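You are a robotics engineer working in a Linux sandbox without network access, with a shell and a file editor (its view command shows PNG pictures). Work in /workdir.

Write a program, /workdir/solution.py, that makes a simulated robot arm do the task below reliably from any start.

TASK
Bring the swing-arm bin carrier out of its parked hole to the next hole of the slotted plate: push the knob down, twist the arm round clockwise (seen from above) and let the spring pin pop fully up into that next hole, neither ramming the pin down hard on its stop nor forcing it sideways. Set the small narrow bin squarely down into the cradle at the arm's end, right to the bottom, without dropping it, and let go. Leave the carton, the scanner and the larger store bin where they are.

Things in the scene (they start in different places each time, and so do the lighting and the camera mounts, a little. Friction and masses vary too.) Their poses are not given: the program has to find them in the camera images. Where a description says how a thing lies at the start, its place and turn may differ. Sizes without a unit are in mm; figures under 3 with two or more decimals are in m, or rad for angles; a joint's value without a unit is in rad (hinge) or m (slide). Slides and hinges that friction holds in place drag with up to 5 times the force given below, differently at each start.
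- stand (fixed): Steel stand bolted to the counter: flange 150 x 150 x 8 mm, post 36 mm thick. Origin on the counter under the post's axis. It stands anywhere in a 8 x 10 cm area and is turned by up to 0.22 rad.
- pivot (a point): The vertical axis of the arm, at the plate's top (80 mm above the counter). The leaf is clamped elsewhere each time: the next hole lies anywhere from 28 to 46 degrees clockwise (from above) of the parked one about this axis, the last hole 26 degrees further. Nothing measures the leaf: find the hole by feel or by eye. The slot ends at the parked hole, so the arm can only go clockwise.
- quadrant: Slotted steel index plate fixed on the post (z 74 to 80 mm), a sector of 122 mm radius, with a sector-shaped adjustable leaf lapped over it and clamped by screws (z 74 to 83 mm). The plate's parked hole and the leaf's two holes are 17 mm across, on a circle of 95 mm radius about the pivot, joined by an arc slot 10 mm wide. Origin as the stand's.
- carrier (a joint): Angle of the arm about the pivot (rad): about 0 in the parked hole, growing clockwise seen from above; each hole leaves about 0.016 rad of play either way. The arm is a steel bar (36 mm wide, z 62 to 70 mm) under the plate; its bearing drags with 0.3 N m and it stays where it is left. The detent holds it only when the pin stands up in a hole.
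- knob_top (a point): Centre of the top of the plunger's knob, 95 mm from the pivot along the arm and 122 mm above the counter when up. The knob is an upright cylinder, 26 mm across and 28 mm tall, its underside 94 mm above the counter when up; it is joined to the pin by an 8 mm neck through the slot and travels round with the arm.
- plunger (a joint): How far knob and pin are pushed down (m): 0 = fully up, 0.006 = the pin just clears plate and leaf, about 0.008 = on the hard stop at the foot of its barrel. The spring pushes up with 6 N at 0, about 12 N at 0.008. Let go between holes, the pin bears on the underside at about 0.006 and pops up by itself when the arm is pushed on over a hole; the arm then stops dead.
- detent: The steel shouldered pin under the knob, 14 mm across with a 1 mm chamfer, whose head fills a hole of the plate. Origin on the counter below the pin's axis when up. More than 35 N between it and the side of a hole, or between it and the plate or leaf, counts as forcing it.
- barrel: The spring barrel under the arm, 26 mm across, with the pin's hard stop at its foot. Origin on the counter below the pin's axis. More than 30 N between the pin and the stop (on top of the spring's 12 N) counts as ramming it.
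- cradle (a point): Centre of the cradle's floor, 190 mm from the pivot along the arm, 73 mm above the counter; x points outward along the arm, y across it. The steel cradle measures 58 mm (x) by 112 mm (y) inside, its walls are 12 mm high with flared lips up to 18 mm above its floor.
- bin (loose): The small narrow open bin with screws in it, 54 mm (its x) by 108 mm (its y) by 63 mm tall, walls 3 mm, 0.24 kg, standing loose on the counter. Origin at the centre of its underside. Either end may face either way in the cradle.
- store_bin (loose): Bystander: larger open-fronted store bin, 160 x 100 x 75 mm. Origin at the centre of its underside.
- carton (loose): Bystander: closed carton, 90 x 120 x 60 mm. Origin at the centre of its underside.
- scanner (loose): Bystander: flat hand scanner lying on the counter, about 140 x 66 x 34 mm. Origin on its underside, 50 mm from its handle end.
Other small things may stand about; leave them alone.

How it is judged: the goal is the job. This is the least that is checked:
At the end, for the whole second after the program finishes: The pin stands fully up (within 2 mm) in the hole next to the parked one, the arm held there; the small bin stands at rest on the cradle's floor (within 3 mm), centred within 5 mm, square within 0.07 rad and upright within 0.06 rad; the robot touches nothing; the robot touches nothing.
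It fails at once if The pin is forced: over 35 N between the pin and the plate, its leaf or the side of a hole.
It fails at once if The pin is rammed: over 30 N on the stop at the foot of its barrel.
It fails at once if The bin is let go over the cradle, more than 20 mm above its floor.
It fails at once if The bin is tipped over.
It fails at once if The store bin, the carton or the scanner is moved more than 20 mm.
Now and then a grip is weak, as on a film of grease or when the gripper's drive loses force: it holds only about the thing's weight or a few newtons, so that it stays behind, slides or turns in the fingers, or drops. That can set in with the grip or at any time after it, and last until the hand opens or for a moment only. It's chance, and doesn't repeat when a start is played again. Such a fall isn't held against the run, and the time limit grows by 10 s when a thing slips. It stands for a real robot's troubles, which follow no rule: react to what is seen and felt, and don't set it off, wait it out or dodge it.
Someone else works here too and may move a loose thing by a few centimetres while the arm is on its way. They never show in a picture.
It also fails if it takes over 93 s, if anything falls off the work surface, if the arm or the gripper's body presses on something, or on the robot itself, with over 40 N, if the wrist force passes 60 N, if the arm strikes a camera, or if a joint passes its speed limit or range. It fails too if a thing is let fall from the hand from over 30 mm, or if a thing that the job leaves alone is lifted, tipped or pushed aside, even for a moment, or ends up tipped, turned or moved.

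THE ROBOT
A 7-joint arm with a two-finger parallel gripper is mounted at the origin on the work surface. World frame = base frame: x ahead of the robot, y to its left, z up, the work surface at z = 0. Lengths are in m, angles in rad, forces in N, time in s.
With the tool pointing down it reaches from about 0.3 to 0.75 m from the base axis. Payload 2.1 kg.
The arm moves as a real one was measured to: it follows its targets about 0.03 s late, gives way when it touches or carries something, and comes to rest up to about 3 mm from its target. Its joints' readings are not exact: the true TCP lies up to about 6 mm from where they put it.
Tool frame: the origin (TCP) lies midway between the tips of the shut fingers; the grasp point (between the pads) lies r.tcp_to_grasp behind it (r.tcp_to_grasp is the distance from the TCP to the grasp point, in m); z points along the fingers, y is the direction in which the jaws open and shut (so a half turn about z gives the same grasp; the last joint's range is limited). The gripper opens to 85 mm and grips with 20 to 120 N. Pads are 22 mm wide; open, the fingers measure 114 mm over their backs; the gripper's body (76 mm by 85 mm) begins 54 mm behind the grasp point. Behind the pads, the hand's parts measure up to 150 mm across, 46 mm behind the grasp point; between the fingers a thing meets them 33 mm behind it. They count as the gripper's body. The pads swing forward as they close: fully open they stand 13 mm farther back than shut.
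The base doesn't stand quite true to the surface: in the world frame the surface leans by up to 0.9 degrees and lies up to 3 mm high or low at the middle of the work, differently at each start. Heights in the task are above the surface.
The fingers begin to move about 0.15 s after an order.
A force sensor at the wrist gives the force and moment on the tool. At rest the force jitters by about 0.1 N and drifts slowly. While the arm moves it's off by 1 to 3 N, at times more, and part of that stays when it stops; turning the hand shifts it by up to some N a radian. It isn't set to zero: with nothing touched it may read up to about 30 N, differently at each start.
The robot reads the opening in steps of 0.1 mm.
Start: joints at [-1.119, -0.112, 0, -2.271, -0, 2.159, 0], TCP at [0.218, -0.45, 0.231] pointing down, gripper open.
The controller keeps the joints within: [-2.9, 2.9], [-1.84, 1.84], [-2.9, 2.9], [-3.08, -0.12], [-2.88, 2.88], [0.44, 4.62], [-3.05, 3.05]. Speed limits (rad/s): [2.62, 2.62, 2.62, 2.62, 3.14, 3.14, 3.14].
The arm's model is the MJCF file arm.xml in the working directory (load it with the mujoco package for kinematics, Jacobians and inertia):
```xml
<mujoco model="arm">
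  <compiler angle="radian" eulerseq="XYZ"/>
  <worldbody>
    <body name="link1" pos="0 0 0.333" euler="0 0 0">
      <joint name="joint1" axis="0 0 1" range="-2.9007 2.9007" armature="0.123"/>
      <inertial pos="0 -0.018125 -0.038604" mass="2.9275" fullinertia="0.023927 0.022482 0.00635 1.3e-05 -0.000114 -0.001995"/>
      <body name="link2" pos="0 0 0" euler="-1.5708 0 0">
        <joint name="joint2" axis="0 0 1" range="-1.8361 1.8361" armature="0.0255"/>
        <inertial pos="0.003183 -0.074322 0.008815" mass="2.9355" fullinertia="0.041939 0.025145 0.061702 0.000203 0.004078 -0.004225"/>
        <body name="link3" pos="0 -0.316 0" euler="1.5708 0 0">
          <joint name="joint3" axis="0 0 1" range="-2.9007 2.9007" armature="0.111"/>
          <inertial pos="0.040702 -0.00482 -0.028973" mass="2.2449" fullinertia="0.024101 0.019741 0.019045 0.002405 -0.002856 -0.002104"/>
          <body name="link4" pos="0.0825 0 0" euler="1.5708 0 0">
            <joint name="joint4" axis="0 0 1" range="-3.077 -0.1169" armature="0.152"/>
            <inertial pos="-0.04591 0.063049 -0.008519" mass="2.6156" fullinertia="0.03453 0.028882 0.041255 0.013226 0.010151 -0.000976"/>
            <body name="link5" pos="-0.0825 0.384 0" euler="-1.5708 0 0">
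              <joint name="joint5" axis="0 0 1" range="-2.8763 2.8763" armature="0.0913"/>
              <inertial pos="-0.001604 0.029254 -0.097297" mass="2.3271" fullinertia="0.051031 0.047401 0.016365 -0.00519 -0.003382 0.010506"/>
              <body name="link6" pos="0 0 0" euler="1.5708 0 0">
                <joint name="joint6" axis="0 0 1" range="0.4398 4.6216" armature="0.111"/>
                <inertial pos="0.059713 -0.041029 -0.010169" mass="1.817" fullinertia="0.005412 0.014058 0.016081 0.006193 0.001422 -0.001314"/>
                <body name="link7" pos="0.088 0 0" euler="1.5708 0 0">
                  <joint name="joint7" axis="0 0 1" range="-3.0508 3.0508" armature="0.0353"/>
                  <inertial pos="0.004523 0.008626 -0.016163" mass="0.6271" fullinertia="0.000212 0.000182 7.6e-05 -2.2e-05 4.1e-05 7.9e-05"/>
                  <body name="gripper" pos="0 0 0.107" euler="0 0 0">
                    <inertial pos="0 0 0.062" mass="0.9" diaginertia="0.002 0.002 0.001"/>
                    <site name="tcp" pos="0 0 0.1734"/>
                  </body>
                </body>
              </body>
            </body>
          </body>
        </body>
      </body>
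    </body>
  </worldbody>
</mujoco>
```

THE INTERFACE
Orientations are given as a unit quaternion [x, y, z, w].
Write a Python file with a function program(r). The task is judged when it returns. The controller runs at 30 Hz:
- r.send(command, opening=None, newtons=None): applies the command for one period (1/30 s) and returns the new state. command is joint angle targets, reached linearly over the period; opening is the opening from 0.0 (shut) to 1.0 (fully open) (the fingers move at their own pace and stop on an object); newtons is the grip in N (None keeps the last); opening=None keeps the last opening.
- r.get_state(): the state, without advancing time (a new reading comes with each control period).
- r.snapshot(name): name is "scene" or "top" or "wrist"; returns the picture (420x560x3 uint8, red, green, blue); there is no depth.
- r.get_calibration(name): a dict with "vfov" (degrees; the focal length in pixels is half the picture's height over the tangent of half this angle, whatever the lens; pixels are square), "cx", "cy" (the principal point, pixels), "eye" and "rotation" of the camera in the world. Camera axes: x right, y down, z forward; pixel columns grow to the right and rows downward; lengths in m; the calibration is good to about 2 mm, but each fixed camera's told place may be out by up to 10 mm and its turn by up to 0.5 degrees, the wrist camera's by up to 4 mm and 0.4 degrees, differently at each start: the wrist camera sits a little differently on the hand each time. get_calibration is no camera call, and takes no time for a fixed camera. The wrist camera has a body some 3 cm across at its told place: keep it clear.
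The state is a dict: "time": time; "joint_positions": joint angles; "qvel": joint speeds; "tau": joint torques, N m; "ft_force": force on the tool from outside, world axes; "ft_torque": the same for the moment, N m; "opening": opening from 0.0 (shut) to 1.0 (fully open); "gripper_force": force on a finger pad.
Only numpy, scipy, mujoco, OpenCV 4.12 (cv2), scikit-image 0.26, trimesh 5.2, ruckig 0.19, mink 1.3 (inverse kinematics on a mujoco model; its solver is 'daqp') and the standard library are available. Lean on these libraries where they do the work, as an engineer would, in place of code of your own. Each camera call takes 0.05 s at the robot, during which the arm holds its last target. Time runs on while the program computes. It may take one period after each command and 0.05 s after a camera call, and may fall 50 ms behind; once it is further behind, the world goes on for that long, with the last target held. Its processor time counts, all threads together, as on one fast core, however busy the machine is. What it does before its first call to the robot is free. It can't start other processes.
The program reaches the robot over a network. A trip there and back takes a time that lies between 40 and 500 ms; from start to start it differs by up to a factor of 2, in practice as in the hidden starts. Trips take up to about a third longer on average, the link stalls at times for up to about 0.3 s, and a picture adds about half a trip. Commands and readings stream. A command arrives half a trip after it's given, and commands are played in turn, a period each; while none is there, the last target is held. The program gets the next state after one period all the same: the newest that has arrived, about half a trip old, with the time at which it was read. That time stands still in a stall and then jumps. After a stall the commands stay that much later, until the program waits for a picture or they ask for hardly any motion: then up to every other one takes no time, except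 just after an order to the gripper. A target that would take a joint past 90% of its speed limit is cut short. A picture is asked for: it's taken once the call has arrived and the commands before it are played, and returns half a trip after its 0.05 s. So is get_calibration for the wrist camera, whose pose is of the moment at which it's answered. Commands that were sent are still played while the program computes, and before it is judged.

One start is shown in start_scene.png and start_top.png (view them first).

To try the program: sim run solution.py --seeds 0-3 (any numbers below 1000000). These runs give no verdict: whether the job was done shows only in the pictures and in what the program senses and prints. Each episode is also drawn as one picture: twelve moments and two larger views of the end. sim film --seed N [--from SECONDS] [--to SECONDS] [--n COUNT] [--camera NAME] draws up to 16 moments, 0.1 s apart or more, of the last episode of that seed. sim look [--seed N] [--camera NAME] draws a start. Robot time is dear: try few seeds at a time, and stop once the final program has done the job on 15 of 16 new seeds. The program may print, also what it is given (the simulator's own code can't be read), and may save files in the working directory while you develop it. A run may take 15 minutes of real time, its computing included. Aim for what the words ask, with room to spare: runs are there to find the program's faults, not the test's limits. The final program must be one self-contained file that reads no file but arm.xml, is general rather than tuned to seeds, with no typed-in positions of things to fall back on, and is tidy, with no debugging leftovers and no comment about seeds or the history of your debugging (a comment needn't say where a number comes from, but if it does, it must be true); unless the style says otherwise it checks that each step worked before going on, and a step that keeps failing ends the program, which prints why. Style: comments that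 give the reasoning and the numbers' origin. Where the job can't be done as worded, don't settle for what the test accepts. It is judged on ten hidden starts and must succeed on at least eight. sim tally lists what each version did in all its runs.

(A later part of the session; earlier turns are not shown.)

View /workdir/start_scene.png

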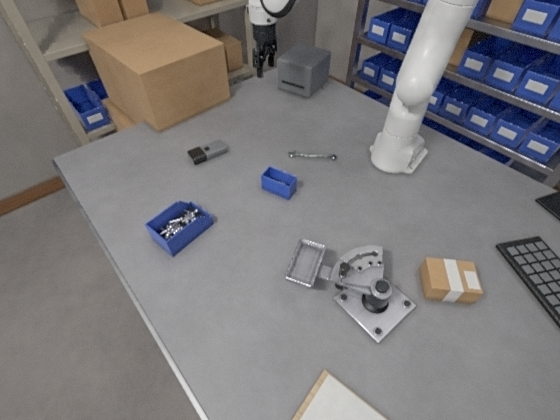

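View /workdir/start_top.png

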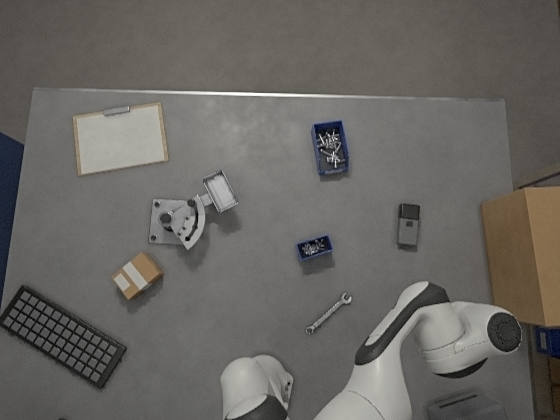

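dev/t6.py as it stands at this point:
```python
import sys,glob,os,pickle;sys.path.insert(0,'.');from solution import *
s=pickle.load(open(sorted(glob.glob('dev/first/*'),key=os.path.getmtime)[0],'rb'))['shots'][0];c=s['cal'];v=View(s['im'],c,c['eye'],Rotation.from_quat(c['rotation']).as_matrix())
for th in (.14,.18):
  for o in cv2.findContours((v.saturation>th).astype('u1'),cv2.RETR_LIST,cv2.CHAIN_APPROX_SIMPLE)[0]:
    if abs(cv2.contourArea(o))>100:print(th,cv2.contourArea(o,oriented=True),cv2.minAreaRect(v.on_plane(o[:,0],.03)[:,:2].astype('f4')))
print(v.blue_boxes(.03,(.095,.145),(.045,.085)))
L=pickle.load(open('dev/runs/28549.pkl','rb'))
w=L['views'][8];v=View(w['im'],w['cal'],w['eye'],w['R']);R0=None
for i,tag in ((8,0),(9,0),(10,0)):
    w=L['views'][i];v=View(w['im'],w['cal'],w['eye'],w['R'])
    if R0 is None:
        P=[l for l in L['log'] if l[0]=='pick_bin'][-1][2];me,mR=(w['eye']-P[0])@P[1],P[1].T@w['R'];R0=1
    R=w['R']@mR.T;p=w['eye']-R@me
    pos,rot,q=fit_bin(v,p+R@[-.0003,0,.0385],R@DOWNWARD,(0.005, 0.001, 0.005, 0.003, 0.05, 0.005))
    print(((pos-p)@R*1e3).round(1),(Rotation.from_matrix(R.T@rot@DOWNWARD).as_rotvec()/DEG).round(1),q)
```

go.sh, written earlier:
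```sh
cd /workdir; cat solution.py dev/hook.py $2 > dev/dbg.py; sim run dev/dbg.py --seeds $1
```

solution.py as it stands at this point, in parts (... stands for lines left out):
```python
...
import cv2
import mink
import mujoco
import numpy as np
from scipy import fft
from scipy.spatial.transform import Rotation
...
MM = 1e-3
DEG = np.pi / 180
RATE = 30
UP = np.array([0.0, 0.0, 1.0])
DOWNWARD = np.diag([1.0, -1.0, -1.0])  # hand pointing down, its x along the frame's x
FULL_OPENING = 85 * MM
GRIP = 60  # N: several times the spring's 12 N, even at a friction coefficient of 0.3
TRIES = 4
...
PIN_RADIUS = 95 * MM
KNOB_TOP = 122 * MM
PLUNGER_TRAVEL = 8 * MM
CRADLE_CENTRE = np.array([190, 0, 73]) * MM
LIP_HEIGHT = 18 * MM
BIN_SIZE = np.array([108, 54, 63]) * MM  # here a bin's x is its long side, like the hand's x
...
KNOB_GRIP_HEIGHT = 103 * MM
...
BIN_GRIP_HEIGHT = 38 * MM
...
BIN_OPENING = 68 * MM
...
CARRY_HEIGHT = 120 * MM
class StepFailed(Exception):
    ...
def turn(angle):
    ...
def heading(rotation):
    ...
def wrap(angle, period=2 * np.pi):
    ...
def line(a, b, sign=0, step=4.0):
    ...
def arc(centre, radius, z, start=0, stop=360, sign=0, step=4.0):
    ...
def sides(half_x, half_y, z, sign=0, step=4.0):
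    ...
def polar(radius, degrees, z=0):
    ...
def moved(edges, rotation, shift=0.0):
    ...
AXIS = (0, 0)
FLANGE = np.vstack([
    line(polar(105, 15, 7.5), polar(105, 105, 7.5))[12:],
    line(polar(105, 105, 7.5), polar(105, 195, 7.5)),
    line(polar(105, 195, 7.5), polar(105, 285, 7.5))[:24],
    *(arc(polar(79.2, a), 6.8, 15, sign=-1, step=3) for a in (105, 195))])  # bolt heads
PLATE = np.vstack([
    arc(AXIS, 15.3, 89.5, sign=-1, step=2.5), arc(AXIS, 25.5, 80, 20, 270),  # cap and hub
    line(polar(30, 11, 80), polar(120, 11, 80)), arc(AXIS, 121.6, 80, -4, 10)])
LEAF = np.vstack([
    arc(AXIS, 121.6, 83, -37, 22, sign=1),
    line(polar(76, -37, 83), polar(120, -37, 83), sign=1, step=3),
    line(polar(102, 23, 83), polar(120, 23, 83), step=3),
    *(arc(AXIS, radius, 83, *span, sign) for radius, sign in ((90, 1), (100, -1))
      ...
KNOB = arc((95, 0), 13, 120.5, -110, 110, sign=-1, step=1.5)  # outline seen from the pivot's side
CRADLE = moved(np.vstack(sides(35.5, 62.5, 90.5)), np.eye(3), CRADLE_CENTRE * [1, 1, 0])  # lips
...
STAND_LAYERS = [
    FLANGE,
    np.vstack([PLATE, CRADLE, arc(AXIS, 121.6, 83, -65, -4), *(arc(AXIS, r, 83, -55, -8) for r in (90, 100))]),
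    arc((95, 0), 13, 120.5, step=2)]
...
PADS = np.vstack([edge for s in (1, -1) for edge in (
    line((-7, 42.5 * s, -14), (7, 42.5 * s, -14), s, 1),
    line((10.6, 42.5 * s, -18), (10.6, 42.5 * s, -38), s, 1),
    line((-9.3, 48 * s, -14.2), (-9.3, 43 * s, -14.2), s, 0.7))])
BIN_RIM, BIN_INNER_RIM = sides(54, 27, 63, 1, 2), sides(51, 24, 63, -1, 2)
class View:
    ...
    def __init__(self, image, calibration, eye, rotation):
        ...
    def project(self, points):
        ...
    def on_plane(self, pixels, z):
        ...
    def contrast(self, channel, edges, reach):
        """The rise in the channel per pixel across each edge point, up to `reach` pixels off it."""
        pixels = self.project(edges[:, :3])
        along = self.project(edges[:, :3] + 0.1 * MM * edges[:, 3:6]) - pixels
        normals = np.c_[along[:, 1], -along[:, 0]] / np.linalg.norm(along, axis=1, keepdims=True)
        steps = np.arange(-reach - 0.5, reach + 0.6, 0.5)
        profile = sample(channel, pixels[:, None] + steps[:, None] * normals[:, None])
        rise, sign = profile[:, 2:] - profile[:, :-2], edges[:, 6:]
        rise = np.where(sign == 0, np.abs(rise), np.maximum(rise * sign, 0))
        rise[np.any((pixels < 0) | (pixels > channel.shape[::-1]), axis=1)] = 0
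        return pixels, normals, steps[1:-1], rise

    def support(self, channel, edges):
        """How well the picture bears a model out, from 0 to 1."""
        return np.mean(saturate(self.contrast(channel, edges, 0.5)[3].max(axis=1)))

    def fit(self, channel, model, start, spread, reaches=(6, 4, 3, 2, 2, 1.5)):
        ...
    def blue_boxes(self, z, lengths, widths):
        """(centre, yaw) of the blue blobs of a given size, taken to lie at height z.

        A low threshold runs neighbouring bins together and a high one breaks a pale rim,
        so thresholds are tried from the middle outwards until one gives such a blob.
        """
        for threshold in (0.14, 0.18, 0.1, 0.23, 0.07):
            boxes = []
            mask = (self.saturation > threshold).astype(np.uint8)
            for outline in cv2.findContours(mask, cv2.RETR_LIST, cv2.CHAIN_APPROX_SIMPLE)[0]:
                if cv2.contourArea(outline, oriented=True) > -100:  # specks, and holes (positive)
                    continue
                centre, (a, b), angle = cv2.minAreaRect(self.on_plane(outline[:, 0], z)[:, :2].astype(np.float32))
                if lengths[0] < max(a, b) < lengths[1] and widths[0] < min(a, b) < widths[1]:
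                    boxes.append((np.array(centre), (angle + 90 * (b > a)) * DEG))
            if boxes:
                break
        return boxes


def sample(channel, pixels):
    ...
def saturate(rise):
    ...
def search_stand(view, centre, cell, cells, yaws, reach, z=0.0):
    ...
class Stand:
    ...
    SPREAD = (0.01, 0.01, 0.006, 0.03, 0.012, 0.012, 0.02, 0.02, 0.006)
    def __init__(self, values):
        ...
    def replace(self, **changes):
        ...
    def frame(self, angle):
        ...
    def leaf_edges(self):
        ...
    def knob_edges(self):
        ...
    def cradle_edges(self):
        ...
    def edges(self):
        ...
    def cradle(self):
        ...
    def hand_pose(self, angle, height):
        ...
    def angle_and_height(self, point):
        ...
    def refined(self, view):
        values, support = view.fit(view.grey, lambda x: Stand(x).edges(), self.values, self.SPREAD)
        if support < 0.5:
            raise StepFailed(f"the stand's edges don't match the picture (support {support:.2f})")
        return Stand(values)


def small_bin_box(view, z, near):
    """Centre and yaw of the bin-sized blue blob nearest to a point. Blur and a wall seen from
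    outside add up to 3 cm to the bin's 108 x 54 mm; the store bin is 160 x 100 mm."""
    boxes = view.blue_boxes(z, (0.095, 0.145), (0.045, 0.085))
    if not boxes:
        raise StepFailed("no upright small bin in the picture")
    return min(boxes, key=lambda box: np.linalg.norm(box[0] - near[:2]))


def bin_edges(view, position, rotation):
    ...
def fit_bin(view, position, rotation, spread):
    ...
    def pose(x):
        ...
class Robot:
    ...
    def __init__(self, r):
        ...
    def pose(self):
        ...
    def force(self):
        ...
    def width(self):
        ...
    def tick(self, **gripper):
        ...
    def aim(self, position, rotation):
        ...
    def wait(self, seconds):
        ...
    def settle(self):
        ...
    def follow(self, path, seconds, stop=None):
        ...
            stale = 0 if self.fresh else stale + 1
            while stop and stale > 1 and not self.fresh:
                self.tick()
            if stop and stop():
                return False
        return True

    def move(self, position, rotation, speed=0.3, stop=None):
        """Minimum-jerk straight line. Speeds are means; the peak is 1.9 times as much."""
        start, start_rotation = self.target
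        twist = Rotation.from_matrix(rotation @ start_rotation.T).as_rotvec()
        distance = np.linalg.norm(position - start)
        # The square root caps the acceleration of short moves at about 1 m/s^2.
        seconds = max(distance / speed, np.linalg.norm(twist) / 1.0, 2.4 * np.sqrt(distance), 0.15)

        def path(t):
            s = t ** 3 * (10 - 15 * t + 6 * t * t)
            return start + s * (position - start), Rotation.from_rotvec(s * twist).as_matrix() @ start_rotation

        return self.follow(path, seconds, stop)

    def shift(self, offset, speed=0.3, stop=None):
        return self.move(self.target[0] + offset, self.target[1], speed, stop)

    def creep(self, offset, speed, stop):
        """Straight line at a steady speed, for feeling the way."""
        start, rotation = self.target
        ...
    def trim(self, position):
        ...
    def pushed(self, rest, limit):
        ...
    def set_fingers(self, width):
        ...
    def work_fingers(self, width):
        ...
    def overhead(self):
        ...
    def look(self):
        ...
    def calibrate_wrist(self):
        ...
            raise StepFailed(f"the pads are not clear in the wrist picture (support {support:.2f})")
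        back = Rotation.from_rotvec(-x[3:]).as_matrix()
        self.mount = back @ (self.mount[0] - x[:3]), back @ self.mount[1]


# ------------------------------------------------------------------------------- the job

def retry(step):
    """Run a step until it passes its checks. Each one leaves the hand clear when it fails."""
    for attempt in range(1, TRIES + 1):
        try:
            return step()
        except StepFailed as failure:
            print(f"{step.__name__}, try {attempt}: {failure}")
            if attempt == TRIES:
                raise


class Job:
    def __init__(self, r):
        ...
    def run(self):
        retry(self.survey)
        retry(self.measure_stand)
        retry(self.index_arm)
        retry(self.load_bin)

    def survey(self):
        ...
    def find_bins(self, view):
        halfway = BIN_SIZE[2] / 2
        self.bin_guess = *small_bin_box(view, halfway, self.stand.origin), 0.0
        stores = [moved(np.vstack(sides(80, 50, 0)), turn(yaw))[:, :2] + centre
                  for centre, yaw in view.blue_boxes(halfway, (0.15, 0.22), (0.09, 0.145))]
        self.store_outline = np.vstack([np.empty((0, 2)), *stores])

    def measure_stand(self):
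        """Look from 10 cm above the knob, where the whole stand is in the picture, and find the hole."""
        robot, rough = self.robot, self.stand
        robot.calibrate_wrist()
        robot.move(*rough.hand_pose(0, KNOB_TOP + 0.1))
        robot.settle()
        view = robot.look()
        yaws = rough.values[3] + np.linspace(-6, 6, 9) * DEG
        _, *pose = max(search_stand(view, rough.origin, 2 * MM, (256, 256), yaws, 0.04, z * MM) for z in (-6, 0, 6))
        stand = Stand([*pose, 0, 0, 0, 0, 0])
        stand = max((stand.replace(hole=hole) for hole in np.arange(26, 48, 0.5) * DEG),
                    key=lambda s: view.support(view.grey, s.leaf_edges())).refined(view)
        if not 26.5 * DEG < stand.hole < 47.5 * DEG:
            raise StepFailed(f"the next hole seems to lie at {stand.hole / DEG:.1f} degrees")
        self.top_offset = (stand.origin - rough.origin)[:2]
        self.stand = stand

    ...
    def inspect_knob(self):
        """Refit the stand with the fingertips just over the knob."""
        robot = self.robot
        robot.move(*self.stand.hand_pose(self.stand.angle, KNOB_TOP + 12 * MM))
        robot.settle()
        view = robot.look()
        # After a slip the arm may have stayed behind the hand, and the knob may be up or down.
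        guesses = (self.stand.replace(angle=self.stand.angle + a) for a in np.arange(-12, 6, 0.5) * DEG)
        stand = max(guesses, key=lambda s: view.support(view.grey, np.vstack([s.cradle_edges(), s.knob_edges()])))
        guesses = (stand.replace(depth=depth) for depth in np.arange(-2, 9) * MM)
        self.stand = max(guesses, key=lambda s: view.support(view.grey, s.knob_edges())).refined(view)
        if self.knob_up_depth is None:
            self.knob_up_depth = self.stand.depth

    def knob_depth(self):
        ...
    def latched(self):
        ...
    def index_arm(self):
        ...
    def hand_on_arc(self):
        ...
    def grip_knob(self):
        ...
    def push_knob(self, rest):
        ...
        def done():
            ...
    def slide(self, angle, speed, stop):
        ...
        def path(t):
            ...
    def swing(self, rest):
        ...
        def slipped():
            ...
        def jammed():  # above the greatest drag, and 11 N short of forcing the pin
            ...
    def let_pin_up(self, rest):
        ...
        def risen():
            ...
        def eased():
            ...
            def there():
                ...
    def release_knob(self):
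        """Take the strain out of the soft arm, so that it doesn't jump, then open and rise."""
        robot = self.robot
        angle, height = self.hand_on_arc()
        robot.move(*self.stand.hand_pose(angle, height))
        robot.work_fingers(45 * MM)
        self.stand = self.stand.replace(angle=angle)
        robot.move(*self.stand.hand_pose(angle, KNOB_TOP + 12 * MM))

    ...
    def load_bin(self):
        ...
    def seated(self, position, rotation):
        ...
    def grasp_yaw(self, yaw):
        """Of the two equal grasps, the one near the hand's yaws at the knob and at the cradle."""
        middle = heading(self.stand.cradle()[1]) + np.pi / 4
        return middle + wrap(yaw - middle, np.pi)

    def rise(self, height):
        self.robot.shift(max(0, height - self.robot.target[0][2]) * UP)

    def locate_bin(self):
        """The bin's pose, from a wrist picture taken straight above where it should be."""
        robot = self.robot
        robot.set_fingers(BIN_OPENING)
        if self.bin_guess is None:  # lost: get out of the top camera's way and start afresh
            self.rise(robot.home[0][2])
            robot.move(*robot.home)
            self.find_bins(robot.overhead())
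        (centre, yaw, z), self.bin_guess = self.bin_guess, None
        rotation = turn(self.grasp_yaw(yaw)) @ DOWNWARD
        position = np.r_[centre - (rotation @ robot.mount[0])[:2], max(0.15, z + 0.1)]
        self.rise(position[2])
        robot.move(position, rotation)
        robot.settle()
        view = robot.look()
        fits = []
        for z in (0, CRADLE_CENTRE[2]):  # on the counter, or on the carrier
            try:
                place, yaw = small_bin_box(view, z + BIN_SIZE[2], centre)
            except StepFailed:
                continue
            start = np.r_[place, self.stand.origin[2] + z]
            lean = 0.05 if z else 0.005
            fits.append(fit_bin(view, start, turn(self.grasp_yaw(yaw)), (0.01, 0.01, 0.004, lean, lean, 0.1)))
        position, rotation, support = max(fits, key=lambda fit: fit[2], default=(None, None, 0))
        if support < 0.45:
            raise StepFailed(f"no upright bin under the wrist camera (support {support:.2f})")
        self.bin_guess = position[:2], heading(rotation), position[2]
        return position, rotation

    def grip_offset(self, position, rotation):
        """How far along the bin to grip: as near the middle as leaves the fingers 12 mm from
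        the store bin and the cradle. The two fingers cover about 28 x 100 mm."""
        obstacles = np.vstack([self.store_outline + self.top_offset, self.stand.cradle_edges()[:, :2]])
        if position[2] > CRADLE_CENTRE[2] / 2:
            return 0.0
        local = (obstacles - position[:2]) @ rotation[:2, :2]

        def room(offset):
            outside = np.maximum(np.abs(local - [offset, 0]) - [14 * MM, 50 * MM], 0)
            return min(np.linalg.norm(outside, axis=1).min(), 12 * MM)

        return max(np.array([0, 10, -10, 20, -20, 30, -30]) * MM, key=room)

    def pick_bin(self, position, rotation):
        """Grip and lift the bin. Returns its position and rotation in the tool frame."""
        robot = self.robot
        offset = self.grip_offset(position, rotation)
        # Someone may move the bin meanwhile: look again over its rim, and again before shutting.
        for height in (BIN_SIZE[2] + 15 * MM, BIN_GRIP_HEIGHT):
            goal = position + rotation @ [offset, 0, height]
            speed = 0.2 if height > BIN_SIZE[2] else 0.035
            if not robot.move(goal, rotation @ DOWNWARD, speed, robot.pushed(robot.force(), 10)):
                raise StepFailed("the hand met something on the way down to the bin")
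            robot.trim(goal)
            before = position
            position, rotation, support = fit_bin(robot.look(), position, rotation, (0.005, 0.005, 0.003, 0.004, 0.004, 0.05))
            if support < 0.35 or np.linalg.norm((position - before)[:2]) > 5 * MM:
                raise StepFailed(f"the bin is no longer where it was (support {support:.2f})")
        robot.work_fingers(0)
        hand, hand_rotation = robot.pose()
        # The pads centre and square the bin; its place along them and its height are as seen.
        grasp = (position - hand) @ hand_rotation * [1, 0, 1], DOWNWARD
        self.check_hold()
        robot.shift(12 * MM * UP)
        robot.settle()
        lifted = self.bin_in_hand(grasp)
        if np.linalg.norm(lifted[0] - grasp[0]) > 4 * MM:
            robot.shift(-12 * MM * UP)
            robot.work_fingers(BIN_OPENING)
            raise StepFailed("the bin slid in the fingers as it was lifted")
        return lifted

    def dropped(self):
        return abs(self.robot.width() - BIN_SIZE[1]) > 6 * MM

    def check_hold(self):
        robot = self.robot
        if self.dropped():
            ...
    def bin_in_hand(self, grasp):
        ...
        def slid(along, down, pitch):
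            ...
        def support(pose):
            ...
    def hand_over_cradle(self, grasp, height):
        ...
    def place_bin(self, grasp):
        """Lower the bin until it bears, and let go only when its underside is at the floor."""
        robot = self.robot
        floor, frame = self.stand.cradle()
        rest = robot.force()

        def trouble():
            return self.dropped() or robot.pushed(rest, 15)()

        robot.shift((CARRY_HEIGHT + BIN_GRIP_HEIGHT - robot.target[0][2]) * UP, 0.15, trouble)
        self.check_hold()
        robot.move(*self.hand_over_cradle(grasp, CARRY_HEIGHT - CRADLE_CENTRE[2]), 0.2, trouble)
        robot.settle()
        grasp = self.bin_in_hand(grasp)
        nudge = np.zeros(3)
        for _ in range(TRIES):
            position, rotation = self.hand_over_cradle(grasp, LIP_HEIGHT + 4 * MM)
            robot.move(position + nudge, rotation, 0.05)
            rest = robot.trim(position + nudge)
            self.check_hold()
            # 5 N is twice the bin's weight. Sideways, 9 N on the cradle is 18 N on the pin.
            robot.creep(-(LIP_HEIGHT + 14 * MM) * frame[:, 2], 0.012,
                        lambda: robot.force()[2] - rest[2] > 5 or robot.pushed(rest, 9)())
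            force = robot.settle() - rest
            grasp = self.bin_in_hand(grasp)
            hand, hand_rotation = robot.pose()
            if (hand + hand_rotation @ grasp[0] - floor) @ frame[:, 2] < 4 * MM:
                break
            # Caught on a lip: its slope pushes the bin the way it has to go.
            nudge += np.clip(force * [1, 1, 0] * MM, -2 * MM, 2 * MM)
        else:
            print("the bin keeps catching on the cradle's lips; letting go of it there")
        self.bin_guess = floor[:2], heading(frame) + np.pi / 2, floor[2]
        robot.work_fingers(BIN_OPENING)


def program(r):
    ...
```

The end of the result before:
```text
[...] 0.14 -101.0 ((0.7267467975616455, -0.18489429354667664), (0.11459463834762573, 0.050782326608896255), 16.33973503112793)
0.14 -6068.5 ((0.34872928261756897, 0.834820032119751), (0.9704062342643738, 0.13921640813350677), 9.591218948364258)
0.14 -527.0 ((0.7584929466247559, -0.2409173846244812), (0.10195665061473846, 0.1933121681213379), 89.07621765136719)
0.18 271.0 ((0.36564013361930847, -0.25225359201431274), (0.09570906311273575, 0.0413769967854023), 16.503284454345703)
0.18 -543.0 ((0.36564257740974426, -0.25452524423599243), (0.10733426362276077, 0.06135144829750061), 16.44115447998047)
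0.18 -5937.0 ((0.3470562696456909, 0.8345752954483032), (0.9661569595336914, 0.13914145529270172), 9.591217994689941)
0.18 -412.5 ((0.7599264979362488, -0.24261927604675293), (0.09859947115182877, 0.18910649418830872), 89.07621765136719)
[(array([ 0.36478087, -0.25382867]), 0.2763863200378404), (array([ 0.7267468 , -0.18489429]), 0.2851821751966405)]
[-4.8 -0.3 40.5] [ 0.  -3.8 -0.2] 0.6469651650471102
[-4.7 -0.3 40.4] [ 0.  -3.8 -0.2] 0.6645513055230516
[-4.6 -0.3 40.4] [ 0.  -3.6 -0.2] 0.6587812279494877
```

```bash
cd /workdir && cat >> dev/t6.py <<'E'
ims=[]
for i in (8,10):
    w=L['views'][i];v=View(w['im'],w['cal'],w['eye'],w['R']);R=w['R']@mR.T;p=w['eye']-R@me
    E=moved(np.vstack(BIN_RIM+BIN_INNER_RIM),R@DOWNWARD,p+R@[-.0003,0,.0385])[::2]
    for im in (w['im'][...,::-1],cv2.applyColorMap(np.clip(v.blue*300+30,0,255).astype('u1'),cv2.COLORMAP_BONE)):
        im=cv2.resize(im[150:400,215:375],None,fx=3,fy=3,interpolation=2)
        for u in v.project(E[:,:3]):cv2.circle(im,tuple(((u-[215,150]+.5)*3-.5).round().astype(int).tolist()),1,(0,0,255),-1)
        ims.append(im)
cv2.imwrite('dev/m.png',np.hstack(ims))
E
python dev/t6.py >/dev/null
```

View /workdir/dev/m.png

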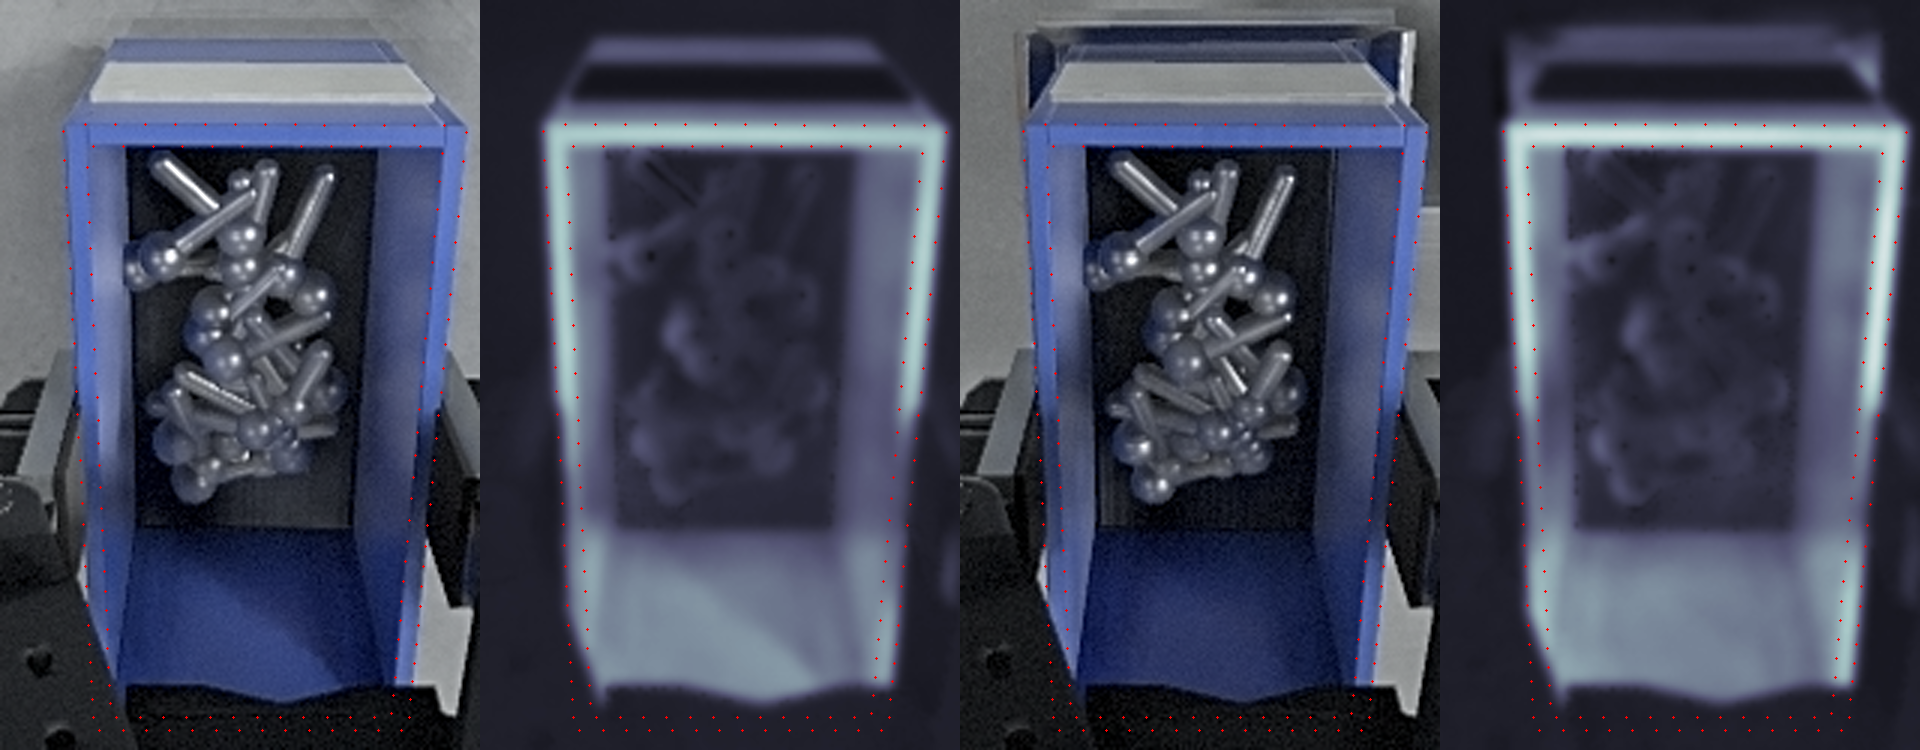

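```bash
cd /workdir && python - <<'E'
s=open('solution.py').read()
def rep(a,b):
    global s
    assert s.count(a)==1,a
    s=s.replace(a,b)
rep("TRIES = 4\n","""TRIES = 4
LAST_TRY_AT = 76  # s: fetching and seating the bin takes 15 s or more, and the limit is 93 s
HAND_ROW = 350  # below this row the palm and knuckles fill the wrist picture
""")
rep('''        rise[np.any((pixels < 0) | (pixels > channel.shape[::-1]), axis=1)] = 0
        return pixels, normals, steps[1:-1], rise

    def support(self, channel, edges):
        """How well the picture bears a model out, from 0 to 1."""
        return np.mean(saturate(self.contrast(channel, edges, 0.5)[3].max(axis=1)))
''','''        return pixels, normals, steps[1:-1], rise * self.shows(pixels)[:, None]

    def shows(self, pixels):
        return np.all((pixels > 0) & (pixels < (self.grey.shape[1], HAND_ROW)), axis=1)

    def support(self, channel, edges):
        """How well the picture bears a model out, from 0 to 1; up to 40% of it may be out of sight."""
        pixels, _, _, rise = self.contrast(channel, edges, 0.5)
        return saturate(rise.max(axis=1)).sum() / max(self.shows(pixels).sum(), 0.6 * len(edges))
''')
rep("oriented=True) > -100:  # specks, and holes (positive)","oriented=True) > -200:  # specks, and holes (positive)")
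rep('''def small_bin_box(view, z, near):''','''def small_bin_box(view, z, near, store_centres=()):''')
rep('''the store bin is 160 x 100 mm."""
    boxes = view.blue_boxes(z, (0.095, 0.145), (0.045, 0.085))
''','''a blob centred on the store bin is a piece of that."""
    boxes = [box for box in view.blue_boxes(z, (0.095, 0.145), (0.045, 0.085))
             if all(np.linalg.norm(box[0] - centre) > 0.08 for centre in store_centres)]
''')
rep("def move(self, position, rotation, speed=0.3, stop=None)","def move(self, position, rotation, speed=0.25, stop=None)")
rep("def shift(self, offset, speed=0.3, stop=None)","def shift(self, offset, speed=0.25, stop=None)")
rep("np.linalg.norm(twist) / 1.0,","np.linalg.norm(twist) / 0.75,")
a=s.index('def retry(');b=s.index('class Job')
s=s[:a]+s[b:]
rep('''        retry(self.survey)
        retry(self.measure_stand)
        retry(self.index_arm)
        retry(self.load_bin)
''','''        for step in (self.survey, self.measure_stand, self.index_arm, self.load_bin):
            self.retry(step)

    def retry(self, step):
        """Run a step until it passes its checks. Each one leaves the hand empty when it fails."""
        for attempt in range(1, TRIES + 1):
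            try:
                return step()
            except StepFailed as failure:
                print(f"{step.__name__}, try {attempt}: {failure}")
                if attempt == TRIES or self.robot.state["time"] > LAST_TRY_AT:
                    self.rise(0.2)
                    raise
''')
a=s.index('        halfway = BIN_SIZE');b=s.index('    def measure_stand')
s=s[:a]+'''        halfway = BIN_SIZE[2] / 2
        stores = view.blue_boxes(halfway, (0.15, 0.22), (0.09, 0.145))  # 160 x 100 mm, plus blur and walls
        outlines = [moved(np.vstack(sides(82, 52, 0)), turn(yaw))[:, :2] + centre for centre, yaw in stores]
        self.store_outline = np.vstack([np.empty((0, 2)), *outlines])
        self.bin_guess = *small_bin_box(view, halfway, self.stand.origin, [centre for centre, _ in stores]), 0.0

'''+s[b:]
rep('''        robot.work_fingers(45 * MM)
        self.stand = self.stand.replace(angle=angle)
''','''        robot.work_fingers(FULL_OPENING)  # wide enough to show the cradle between them
        self.stand = self.stand.replace(angle=angle)
''')
a=s.index('    def locate_bin');b=s.index('    def grip_offset')
s=s[:a]+'''    def locate_bin(self):
        """The bin's pose, from a wrist picture taken nearly straight above it."""
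        robot = self.robot
        robot.set_fingers(BIN_OPENING)
        if self.bin_guess is None:  # lost: get out of the top camera's way and start afresh
            self.rise(robot.home[0][2])
            robot.move(*robot.home)
            self.find_bins(robot.overhead())
        for _ in range(2):
            (centre, yaw, z), self.bin_guess = self.bin_guess, None
            position, rotation = self.view_bin(centre, yaw, z)
            self.bin_guess = position[:2], heading(rotation), position[2]
            if np.linalg.norm(position[:2] - centre) < 0.05:
                break
        return position, rotation

    def view_bin(self, centre, yaw, z):
        robot = self.robot
        rotation = turn(self.grasp_yaw(yaw)) @ DOWNWARD
        # The camera looks 19 degrees towards the fingers; 3 cm short of the bin's middle it sees all of it.
        position = np.r_[centre - (rotation @ (robot.mount[0] + [0.03, 0, 0]))[:2], max(0.16, z + 0.11)]
        self.rise(position[2])
        robot.move(position, rotation)
        robot.settle()
        view = robot.look()
        fits = []
        # On the counter it must be level; on the cradle's floor or lips it may lean.
        for z, lean in ((0, 0.005), (CRADLE_CENTRE[2], 0.05), (CRADLE_CENTRE[2] + LIP_HEIGHT, 0.05)):
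            try:
                place, yaw = small_bin_box(view, z + BIN_SIZE[2], centre)
            except StepFailed:
                continue
            if z == 0 or np.linalg.norm(place - self.stand.cradle()[0][:2]) < 0.07:
                fits.append(fit_bin(view, np.r_[place, self.stand.origin[2] + z], turn(self.grasp_yaw(yaw)),
                                    (0.01, 0.01, 0.004, lean, lean, 0.1)))
        position, rotation, support = max(fits, key=lambda fit: fit[2], default=(None, None, 0))
        if support < 0.45:
            raise StepFailed(f"no upright bin under the wrist camera (support {support:.2f})")
        return position, rotation

'''+s[b:]
rep('''        obstacles = np.vstack([self.store_outline + self.top_offset, self.stand.cradle_edges()[:, :2]])
        if position[2] > CRADLE_CENTRE[2] / 2:
            return 0.0
''','''        if position[2] > CRADLE_CENTRE[2] / 2:  # on the carrier, above all that
            return 0.0
        obstacles = np.vstack([self.store_outline + self.top_offset, self.stand.cradle_edges()[:, :2]])
''')
a=s.index('        robot.shift(12 * MM * UP)');b=s.index('    def dropped')
s=s[:a]+'''        # A short lift shows a bad grip while the bin can still come to no harm.
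        robot.shift(12 * MM * UP)
        rest = robot.settle()
        lifted = self.bin_in_hand(grasp)
        if np.linalg.norm(lifted[0] - grasp[0]) > 4 * MM:
            self.put_back(hand, rest)
            raise StepFailed("the bin slid in the fingers as it was lifted")
        if not robot.shift((CARRY_HEIGHT + BIN_GRIP_HEIGHT - robot.target[0][2]) * UP, 0.12,
                           lambda: self.dropped() or robot.pushed(rest, 12)()):
            self.check_hold()
            self.put_back(hand, rest)
            raise StepFailed("the bin caught on something as it was lifted")
        return lifted

    def put_back(self, hand, rest):
        """Lower the hand to where it gripped the bin, or until the bin bears, and open."""
        robot = self.robot
        robot.creep(hand - robot.target[0], 0.02, lambda: robot.force()[2] - rest[2] > 6)
        robot.work_fingers(BIN_OPENING)

'''+s[b:]
a=s.index('        rest = robot.force()\n\n        def trouble');b=s.index('        robot.settle()\n        grasp = self.bin_in_hand(grasp)\n        nudge')
s=s[:a]+'''        robot.move(*self.hand_over_cradle(grasp, CARRY_HEIGHT - CRADLE_CENTRE[2]), 0.2, self.dropped)
'''+s[b:]
open('solution.py','w').write(s)
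E
python dev/t6.py | tail -4; sh dev/go.sh 9-12
```

```text
[(array([ 0.36478087, -0.25382867]), 0.2763863200378404)]
[-0.7 -0.2 39. ] [-0.  -0.6 -0. ] 0.726569242853023
[-0.8 -0.1 39.1] [-0.  -0.7  0. ] 0.7536273026418875
[-1.  -0.2 39.1] [-0.  -0.8  0. ] 0.7534410337250053
seed 9: ran (40.29 s, 0.29 s of it while the program computed)
  peaks (forces smoothed over 0.04 s; joint_speed as a share of its limit): {'wrist_N': 18.21, 'joint_speed': 0.4}; upsets: ['bin was moved 22 mm at 20.3 s']
  printed:
      0.0-  0.0 survey 
       fit [-0.8 -1.9 -1.2] [0. 0. 0.] q 0.89
       stand [512.1 133.4  -1.9] [-52.55  -0.43   0.54  41.55   0.41] 1.2 q 0.83
      0.0-  4.2 measure_stand 
       stand [511.7 133.2  -1.8] [-52.38  -0.61   0.9   41.68   0.93] 0.5 q 0.78
      4.2-  6.0 inspect_knob 
      6.0-  8.0 grip_knob left 67.6 h 103.3
      8.0- 10.2 push_knob left 67.6 h 94.9 Fz 16.6 maxz 16.9 maxxy 4.3
     10.2- 14.6 swing left 0.1 h 94.1 Fz 17.9 maxz 18.7 maxxy 4.5
     14.6- 16.3 let_pin_up left -0.3 h 99.9 Fz 7.3 maxz 18.1 maxxy 3.4
     16.3- 17.8 release_knob 
       stand [511.9 134.   -1.8] [-52.45  -0.42   0.85  41.68  41.75] 0.8 q 0.76
     17.8- 18.9 inspect_knob 
       fit [-0.2  0.3  3.9] [-0.1  0.1  0.2] q 0.73
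     18.9- 21.5 locate_bin 
     21.5- 21.5 seated [150.6  67.3 -71. ][ 1.200e+00  1.000e-01 -1.147e+02]
     21.5- 21.5 grip_offset 0.0
       fit [-0.4 -0.  -0.6] [-0.  -0.1  0.1] q 0.76
       fit [-0.   0.  -0.6] [-0. -0.  0.] q 0.76
       fit [-0.6  0.  -0.5] [-0.   0.5  0. ] q 0.73
     26.5- 26.9 bin_in_hand grasp [-1.1 -0.  39.8] pitch -0.5 rel [149.4  66.8 -63.6]
     21.5- 27.8 pick_bin 
       fit [-0.5  0.2 -0.2] [-0.   0.3  0. ] q 0.70
     30.8- 31.1 bin_in_hand grasp [-1.5 -0.2 40. ] pitch -0.8 rel [-0.5 -1.5 44.5]
       fit [-0.6 -0.   0.1] [0.  0.7 0. ] q 0.70
     35.4- 35.8 bin_in_hand grasp [-2.1 -0.2 39.9] pitch -1.4 rel [-0.3 -1.   0. ]
     27.8- 36.6 place_bin 
       fit [-0.5 -0.   3.5] [-0.2  0.9 -0.2] q 0.75
       fit [  2.2  -0.2 -14.3] [-0.4  1.1 -0.2] q 0.75
     36.6- 38.9 locate_bin 
     38.9- 38.9 seated [ 0.5 -0.4  2.1][ 0.1  0.3 -0. ]
    Done: the pin is up in the next hole and the bin stands in the cradle.
    dev/runs/30244.pkl
seed 10: ran (49.6 s, 0.34 s of it while the program computed)
  peaks (forces smoothed over 0.04 s; joint_speed as a share of its limit): {'wrist_N': 23.46, 'joint_speed': 0.4}
  printed:
      0.0-  0.0 survey 
       fit [1.5 2.2 1.3] [-0.   0.  -0.2] q 0.90
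       stand [5.324e+02 6.780e+01 4.000e-01] [-68.61  -0.31   0.97  38.14   0.13] 1.0 q 0.82
      0.0-  4.0 measure_stand 
       stand [532.6  68.2   0.8] [-68.37  -0.38   1.05  38.36   0.38] 0.7 q 0.78
      4.0-  6.2 inspect_knob 
      6.2-  8.3 grip_knob left 63.1 h 103.0
      8.3- 10.8 push_knob left 63.1 h 94.6 Fz 17.3 maxz 17.3 maxxy 4.3
     10.8- 15.1 swing left -0.1 h 93.8 Fz 17.8 maxz 18.7 maxxy 5.0
     15.1- 17.0 let_pin_up left -0.4 h 99.7 Fz 6.4 maxz 18.0 maxxy 3.2
     17.0- 18.6 release_knob 
       stand [5.328e+02 6.880e+01 5.000e-01] [-68.55  -0.25   0.86  38.26  38.18] 0.5 q 0.76
     18.6- 19.7 inspect_knob 
       fit [ 0.1 -0.2  2.7] [-0.  0. -0.] q 0.68
     19.7- 22.2 locate_bin 
     22.2- 22.2 seated [ 87.2  -3.4 -72.7][ 1.000e+00 -1.000e-01 -1.014e+02]
     22.2- 22.2 grip_offset 0.0
       fit [-0.3  0.5 -1.1] [-0.1  0.   0. ] q 0.62
       fit [ 2.5  0.1 -0.3] [-0.  0. -0.] q 0.54
       fit [ 0.8 -0.1 -0.5] [0. 0. 0.] q 0.54
     27.3- 27.7 bin_in_hand grasp [ 3.   0.1 39.5] pitch -0.0 rel [ 90.3  -4.8 -66.4]
     22.2- 29.1 pick_bin 
    load_bin, try 1: the bin caught on something as it was lifted
       fit [ 0.3 -0.1  1.9] [-0.   0.2  0.1] q 0.75
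     29.1- 31.3 locate_bin 
     31.3- 31.3 seated [115.4 -10.1 -73.8][  1.1  -0.  -95.9]
     31.3- 31.3 grip_offset 0.0
       fit [-0.5  0.4 -0.5] [-0.   0.1  0.1] q 0.75
       fit [-0.2  0.1 -0.2] [-0.  0.  0.] q 0.73
       fit [-0.9 -0.1 -0.4] [-0.   0.9  0. ] q 0.72
     36.3- 36.6 bin_in_hand grasp [-1.7  0.1 39.3] pitch -0.9 rel [113.8 -10.5 -64.9]
     31.3- 37.5 pick_bin 
       fit [-0.1  0.1 -0.1] [-0.  0. -0.] q 0.74
     40.1- 40.4 bin_in_hand grasp [-1.9 -0.  39.4] pitch -0.9 rel [-0.3 -1.4 45.3]
       fit [-0.8 -0.   0.2] [-0.   0.7  0. ] q 0.74
     44.8- 45.1 bin_in_hand grasp [-2.6  0.  39.2] pitch -1.6 rel [-0.2 -1.3 -0.3]
     37.5- 45.8 place_bin 
       fit [ 4.  13.3 -0.9] [-0.  -0.  -4.2] q 0.15
       fit [-1.4 -0.3  3. ] [-0.2  0.8 -0. ] q 0.78
       fit [  1.2  -0.3 -14.8] [-0.1  1.  -0. ] q 0.78
     45.8- 48.0 locate_bin 
     48.0- 48.0 seated [ 0.9 -0.6  1.4][0.3 0.  0.1]
    Done: the pin is up in the next hole and the bin stands in the cradle.
    dev/runs/32686.pkl
seed 11: ran (37.93 s, 0.34 s of it while the program computed)
  peaks (forces smoothed over 0.04 s; joint_speed as a share of its limit): {'wrist_N': 20.36, 'joint_speed': 0.55}
  printed:
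      0.0-  0.0 survey 
       fit [ 2.2 -1.5  0.6] [0.  0.  0.2] q 0.93
       stand [463.7 177.9  -5.7] [-71.22  -0.12  -0.63  31.99   0.38] 2.2 q 0.83
      0.0-  4.1 measure_stand 
       stand [462.8 178.1  -4.9] [-71.16  -0.45  -0.35  31.95   1.05] 1.5 q 0.81
      4.1-  5.8 inspect_knob 
      5.8-  7.7 grip_knob left 51.2 h 103.2
      7.7-  9.9 push_knob left 51.2 h 94.9 Fz 17.3 maxz 17.5 maxxy 5.5
      9.9- 13.3 swing left -0.2 h 94.7 Fz 19.7 maxz 21.0 maxxy 5.6
     13.3- 15.0 let_pin_up left -0.4 h 100.1 Fz 7.8 maxz 20.1 maxxy 4.5
     15.0- 16.0 release_knob 
       stand [463.1 178.3  -4.9] [-71.06  -0.44  -0.84  32.04  31.68] 1.4 q 0.79
     16.0- 17.2 inspect_knob 
       fit [ 0.5 -0.3  3.4] [ 0.   0.  -0.5] q 0.76
     17.2- 20.0 locate_bin 
     20.0- 20.0 seated [226.7  -8.2 -71.3][  -0.7    0.8 -113.1]
     20.0- 20.0 grip_offset 0.0
       fit [-0.4  0.5 -0.8] [ 0.  -0.1 -0.1] q 0.73
       fit [-0.2 -0.2 -0.5] [-0. -0.  0.] q 0.70
       fit [-0.2 -0.  -0.1] [ 0.   0.1 -0. ] q 0.68
     25.0- 25.3 bin_in_hand grasp [-0.7  0.  39.7] pitch -0.1 rel [225.9  -8.1 -62.9]
     20.0- 26.2 pick_bin 
       fit [-0.7  0.  -0.1] [0.  0.5 0.1] q 0.75
     29.1- 29.4 bin_in_hand grasp [-1.4 -0.  39.8] pitch -0.6 rel [ 0.8 -2.9 45.6]
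       fit [-1.  -0.   0.1] [0.  0.9 0. ] q 0.75
     33.5- 33.8 bin_in_hand grasp [-2.4 -0.  39.7] pitch -1.6 rel [-0.1 -1.4  0.5]
     26.2- 34.4 place_bin 
       fit [0.4 0.4 2.3] [ 0.6 -0.5 -0.4] q 0.79
       fit [  3.1   0.3 -15.5] [ 0.5 -0.3 -0.4] q 0.79
     34.4- 36.5 locate_bin 
     36.5- 36.5 seated [-0.5 -0.2  1.6][ 0.9  0.4 -0.3]
    Done: the pin is up in the next hole and the bin stands in the cradle.
    dev/runs/27317.pkl
seed 12: ran (39.58 s, 0.29 s of it while the program computed)
  peaks (forces smoothed over 0.04 s; joint_speed as a share of its limit): {'wrist_N': 16.77, 'joint_speed': 0.61}
  printed:
      0.0-  0.0 survey 
       fit [-2.4  0.  -2.8] [ 0.  0. -0.] q 0.87
       stand [631.7 267.1  -0.9] [-67.75  -0.77   0.16  35.54   0.22] 2.3 q 0.85
      0.0-  4.5 measure_stand 
       stand [ 6.318e+02  2.673e+02 -6.000e-01] [-67.65  -1.29   0.07  35.39   0.46] 1.4 q 0.83
      4.5-  6.1 inspect_knob 
      6.1-  8.0 grip_knob left 57.9 h 103.5
      8.0- 10.3 push_knob left 57.9 h 95.0 Fz 15.7 maxz 15.7 maxxy 3.4
     10.3- 14.1 swing left -0.1 h 94.0 Fz 15.5 maxz 17.2 maxxy 3.9
     14.1- 15.6 let_pin_up left -0.1 h 99.1 Fz 7.2 maxz 15.6 maxxy 1.8
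     15.6- 17.1 release_knob 
       stand [632.3 267.2  -0.8] [-67.71  -1.95  -0.62  35.11  34.71] 1.1 q 0.81
     17.1- 17.9 inspect_knob 
       fit [-0.6 -0.5  7.1] [-0.  0.  0.] q 0.75
     17.9- 21.6 locate_bin 
     21.6- 21.6 seated [396.3  84.  -85.5][ 2.   0.6 28.2]
     21.6- 21.6 grip_offset 0.0
       fit [ 0.5  0.5 -1.2] [-0.1 -0.1  0. ] q 0.73
       fit [ 0.1  0.2 -0.5] [-0.   0.   0.1] q 0.71
       fit [-0.5  0.2 -0.3] [-0.   0.6 -0.1] q 0.68
     26.6- 26.8 bin_in_hand grasp [-0.5 -0.2 39.5] pitch -0.6 rel [395.6  83.  -78.5]
     21.6- 27.7 pick_bin 
       fit [ 0.6 -0.1  0. ] [-0.  -0.4 -0. ] q 0.71
     30.4- 30.7 bin_in_hand grasp [ 0.  -0.1 39.5] pitch -0.2 rel [ 0.3 -0.7 44.7]
       fit [-0.  -0.   0.1] [-0.   0.3 -0. ] q 0.70
     35.2- 35.5 bin_in_hand grasp [ 0.  -0.1 39.4] pitch -0.5 rel [-0.  -0.6 -3.3]
     27.7- 36.0 place_bin 
       fit [0. 0. 0.] [0. 0. 0.] q 0.00
       fit [ 0.6 -0.4  2.9] [ 0.  -0.6  0. ] q 0.78
       fit [  3.3  -0.5 -14.8] [-0.2 -0.6 -0. ] q 0.78
     36.0- 38.2 locate_bin 
     38.2- 38.2 seated [ 0.4 -0.3 -2.9][1.8 0.4 0.2]
    Done: the pin is up in the next hole and the bin stands in the cradle.
    dev/runs/28068.pkl
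seed 9 drawn, picture: /workdir/pics/film_40_9.png
seed 10 drawn, picture: /workdir/pics/film_40_10.png
seed 11 drawn, picture: /workdir/pics/film_40_11.png
seed 12 drawn, picture: /workdir/pics/film_40_12.png
4 run
```

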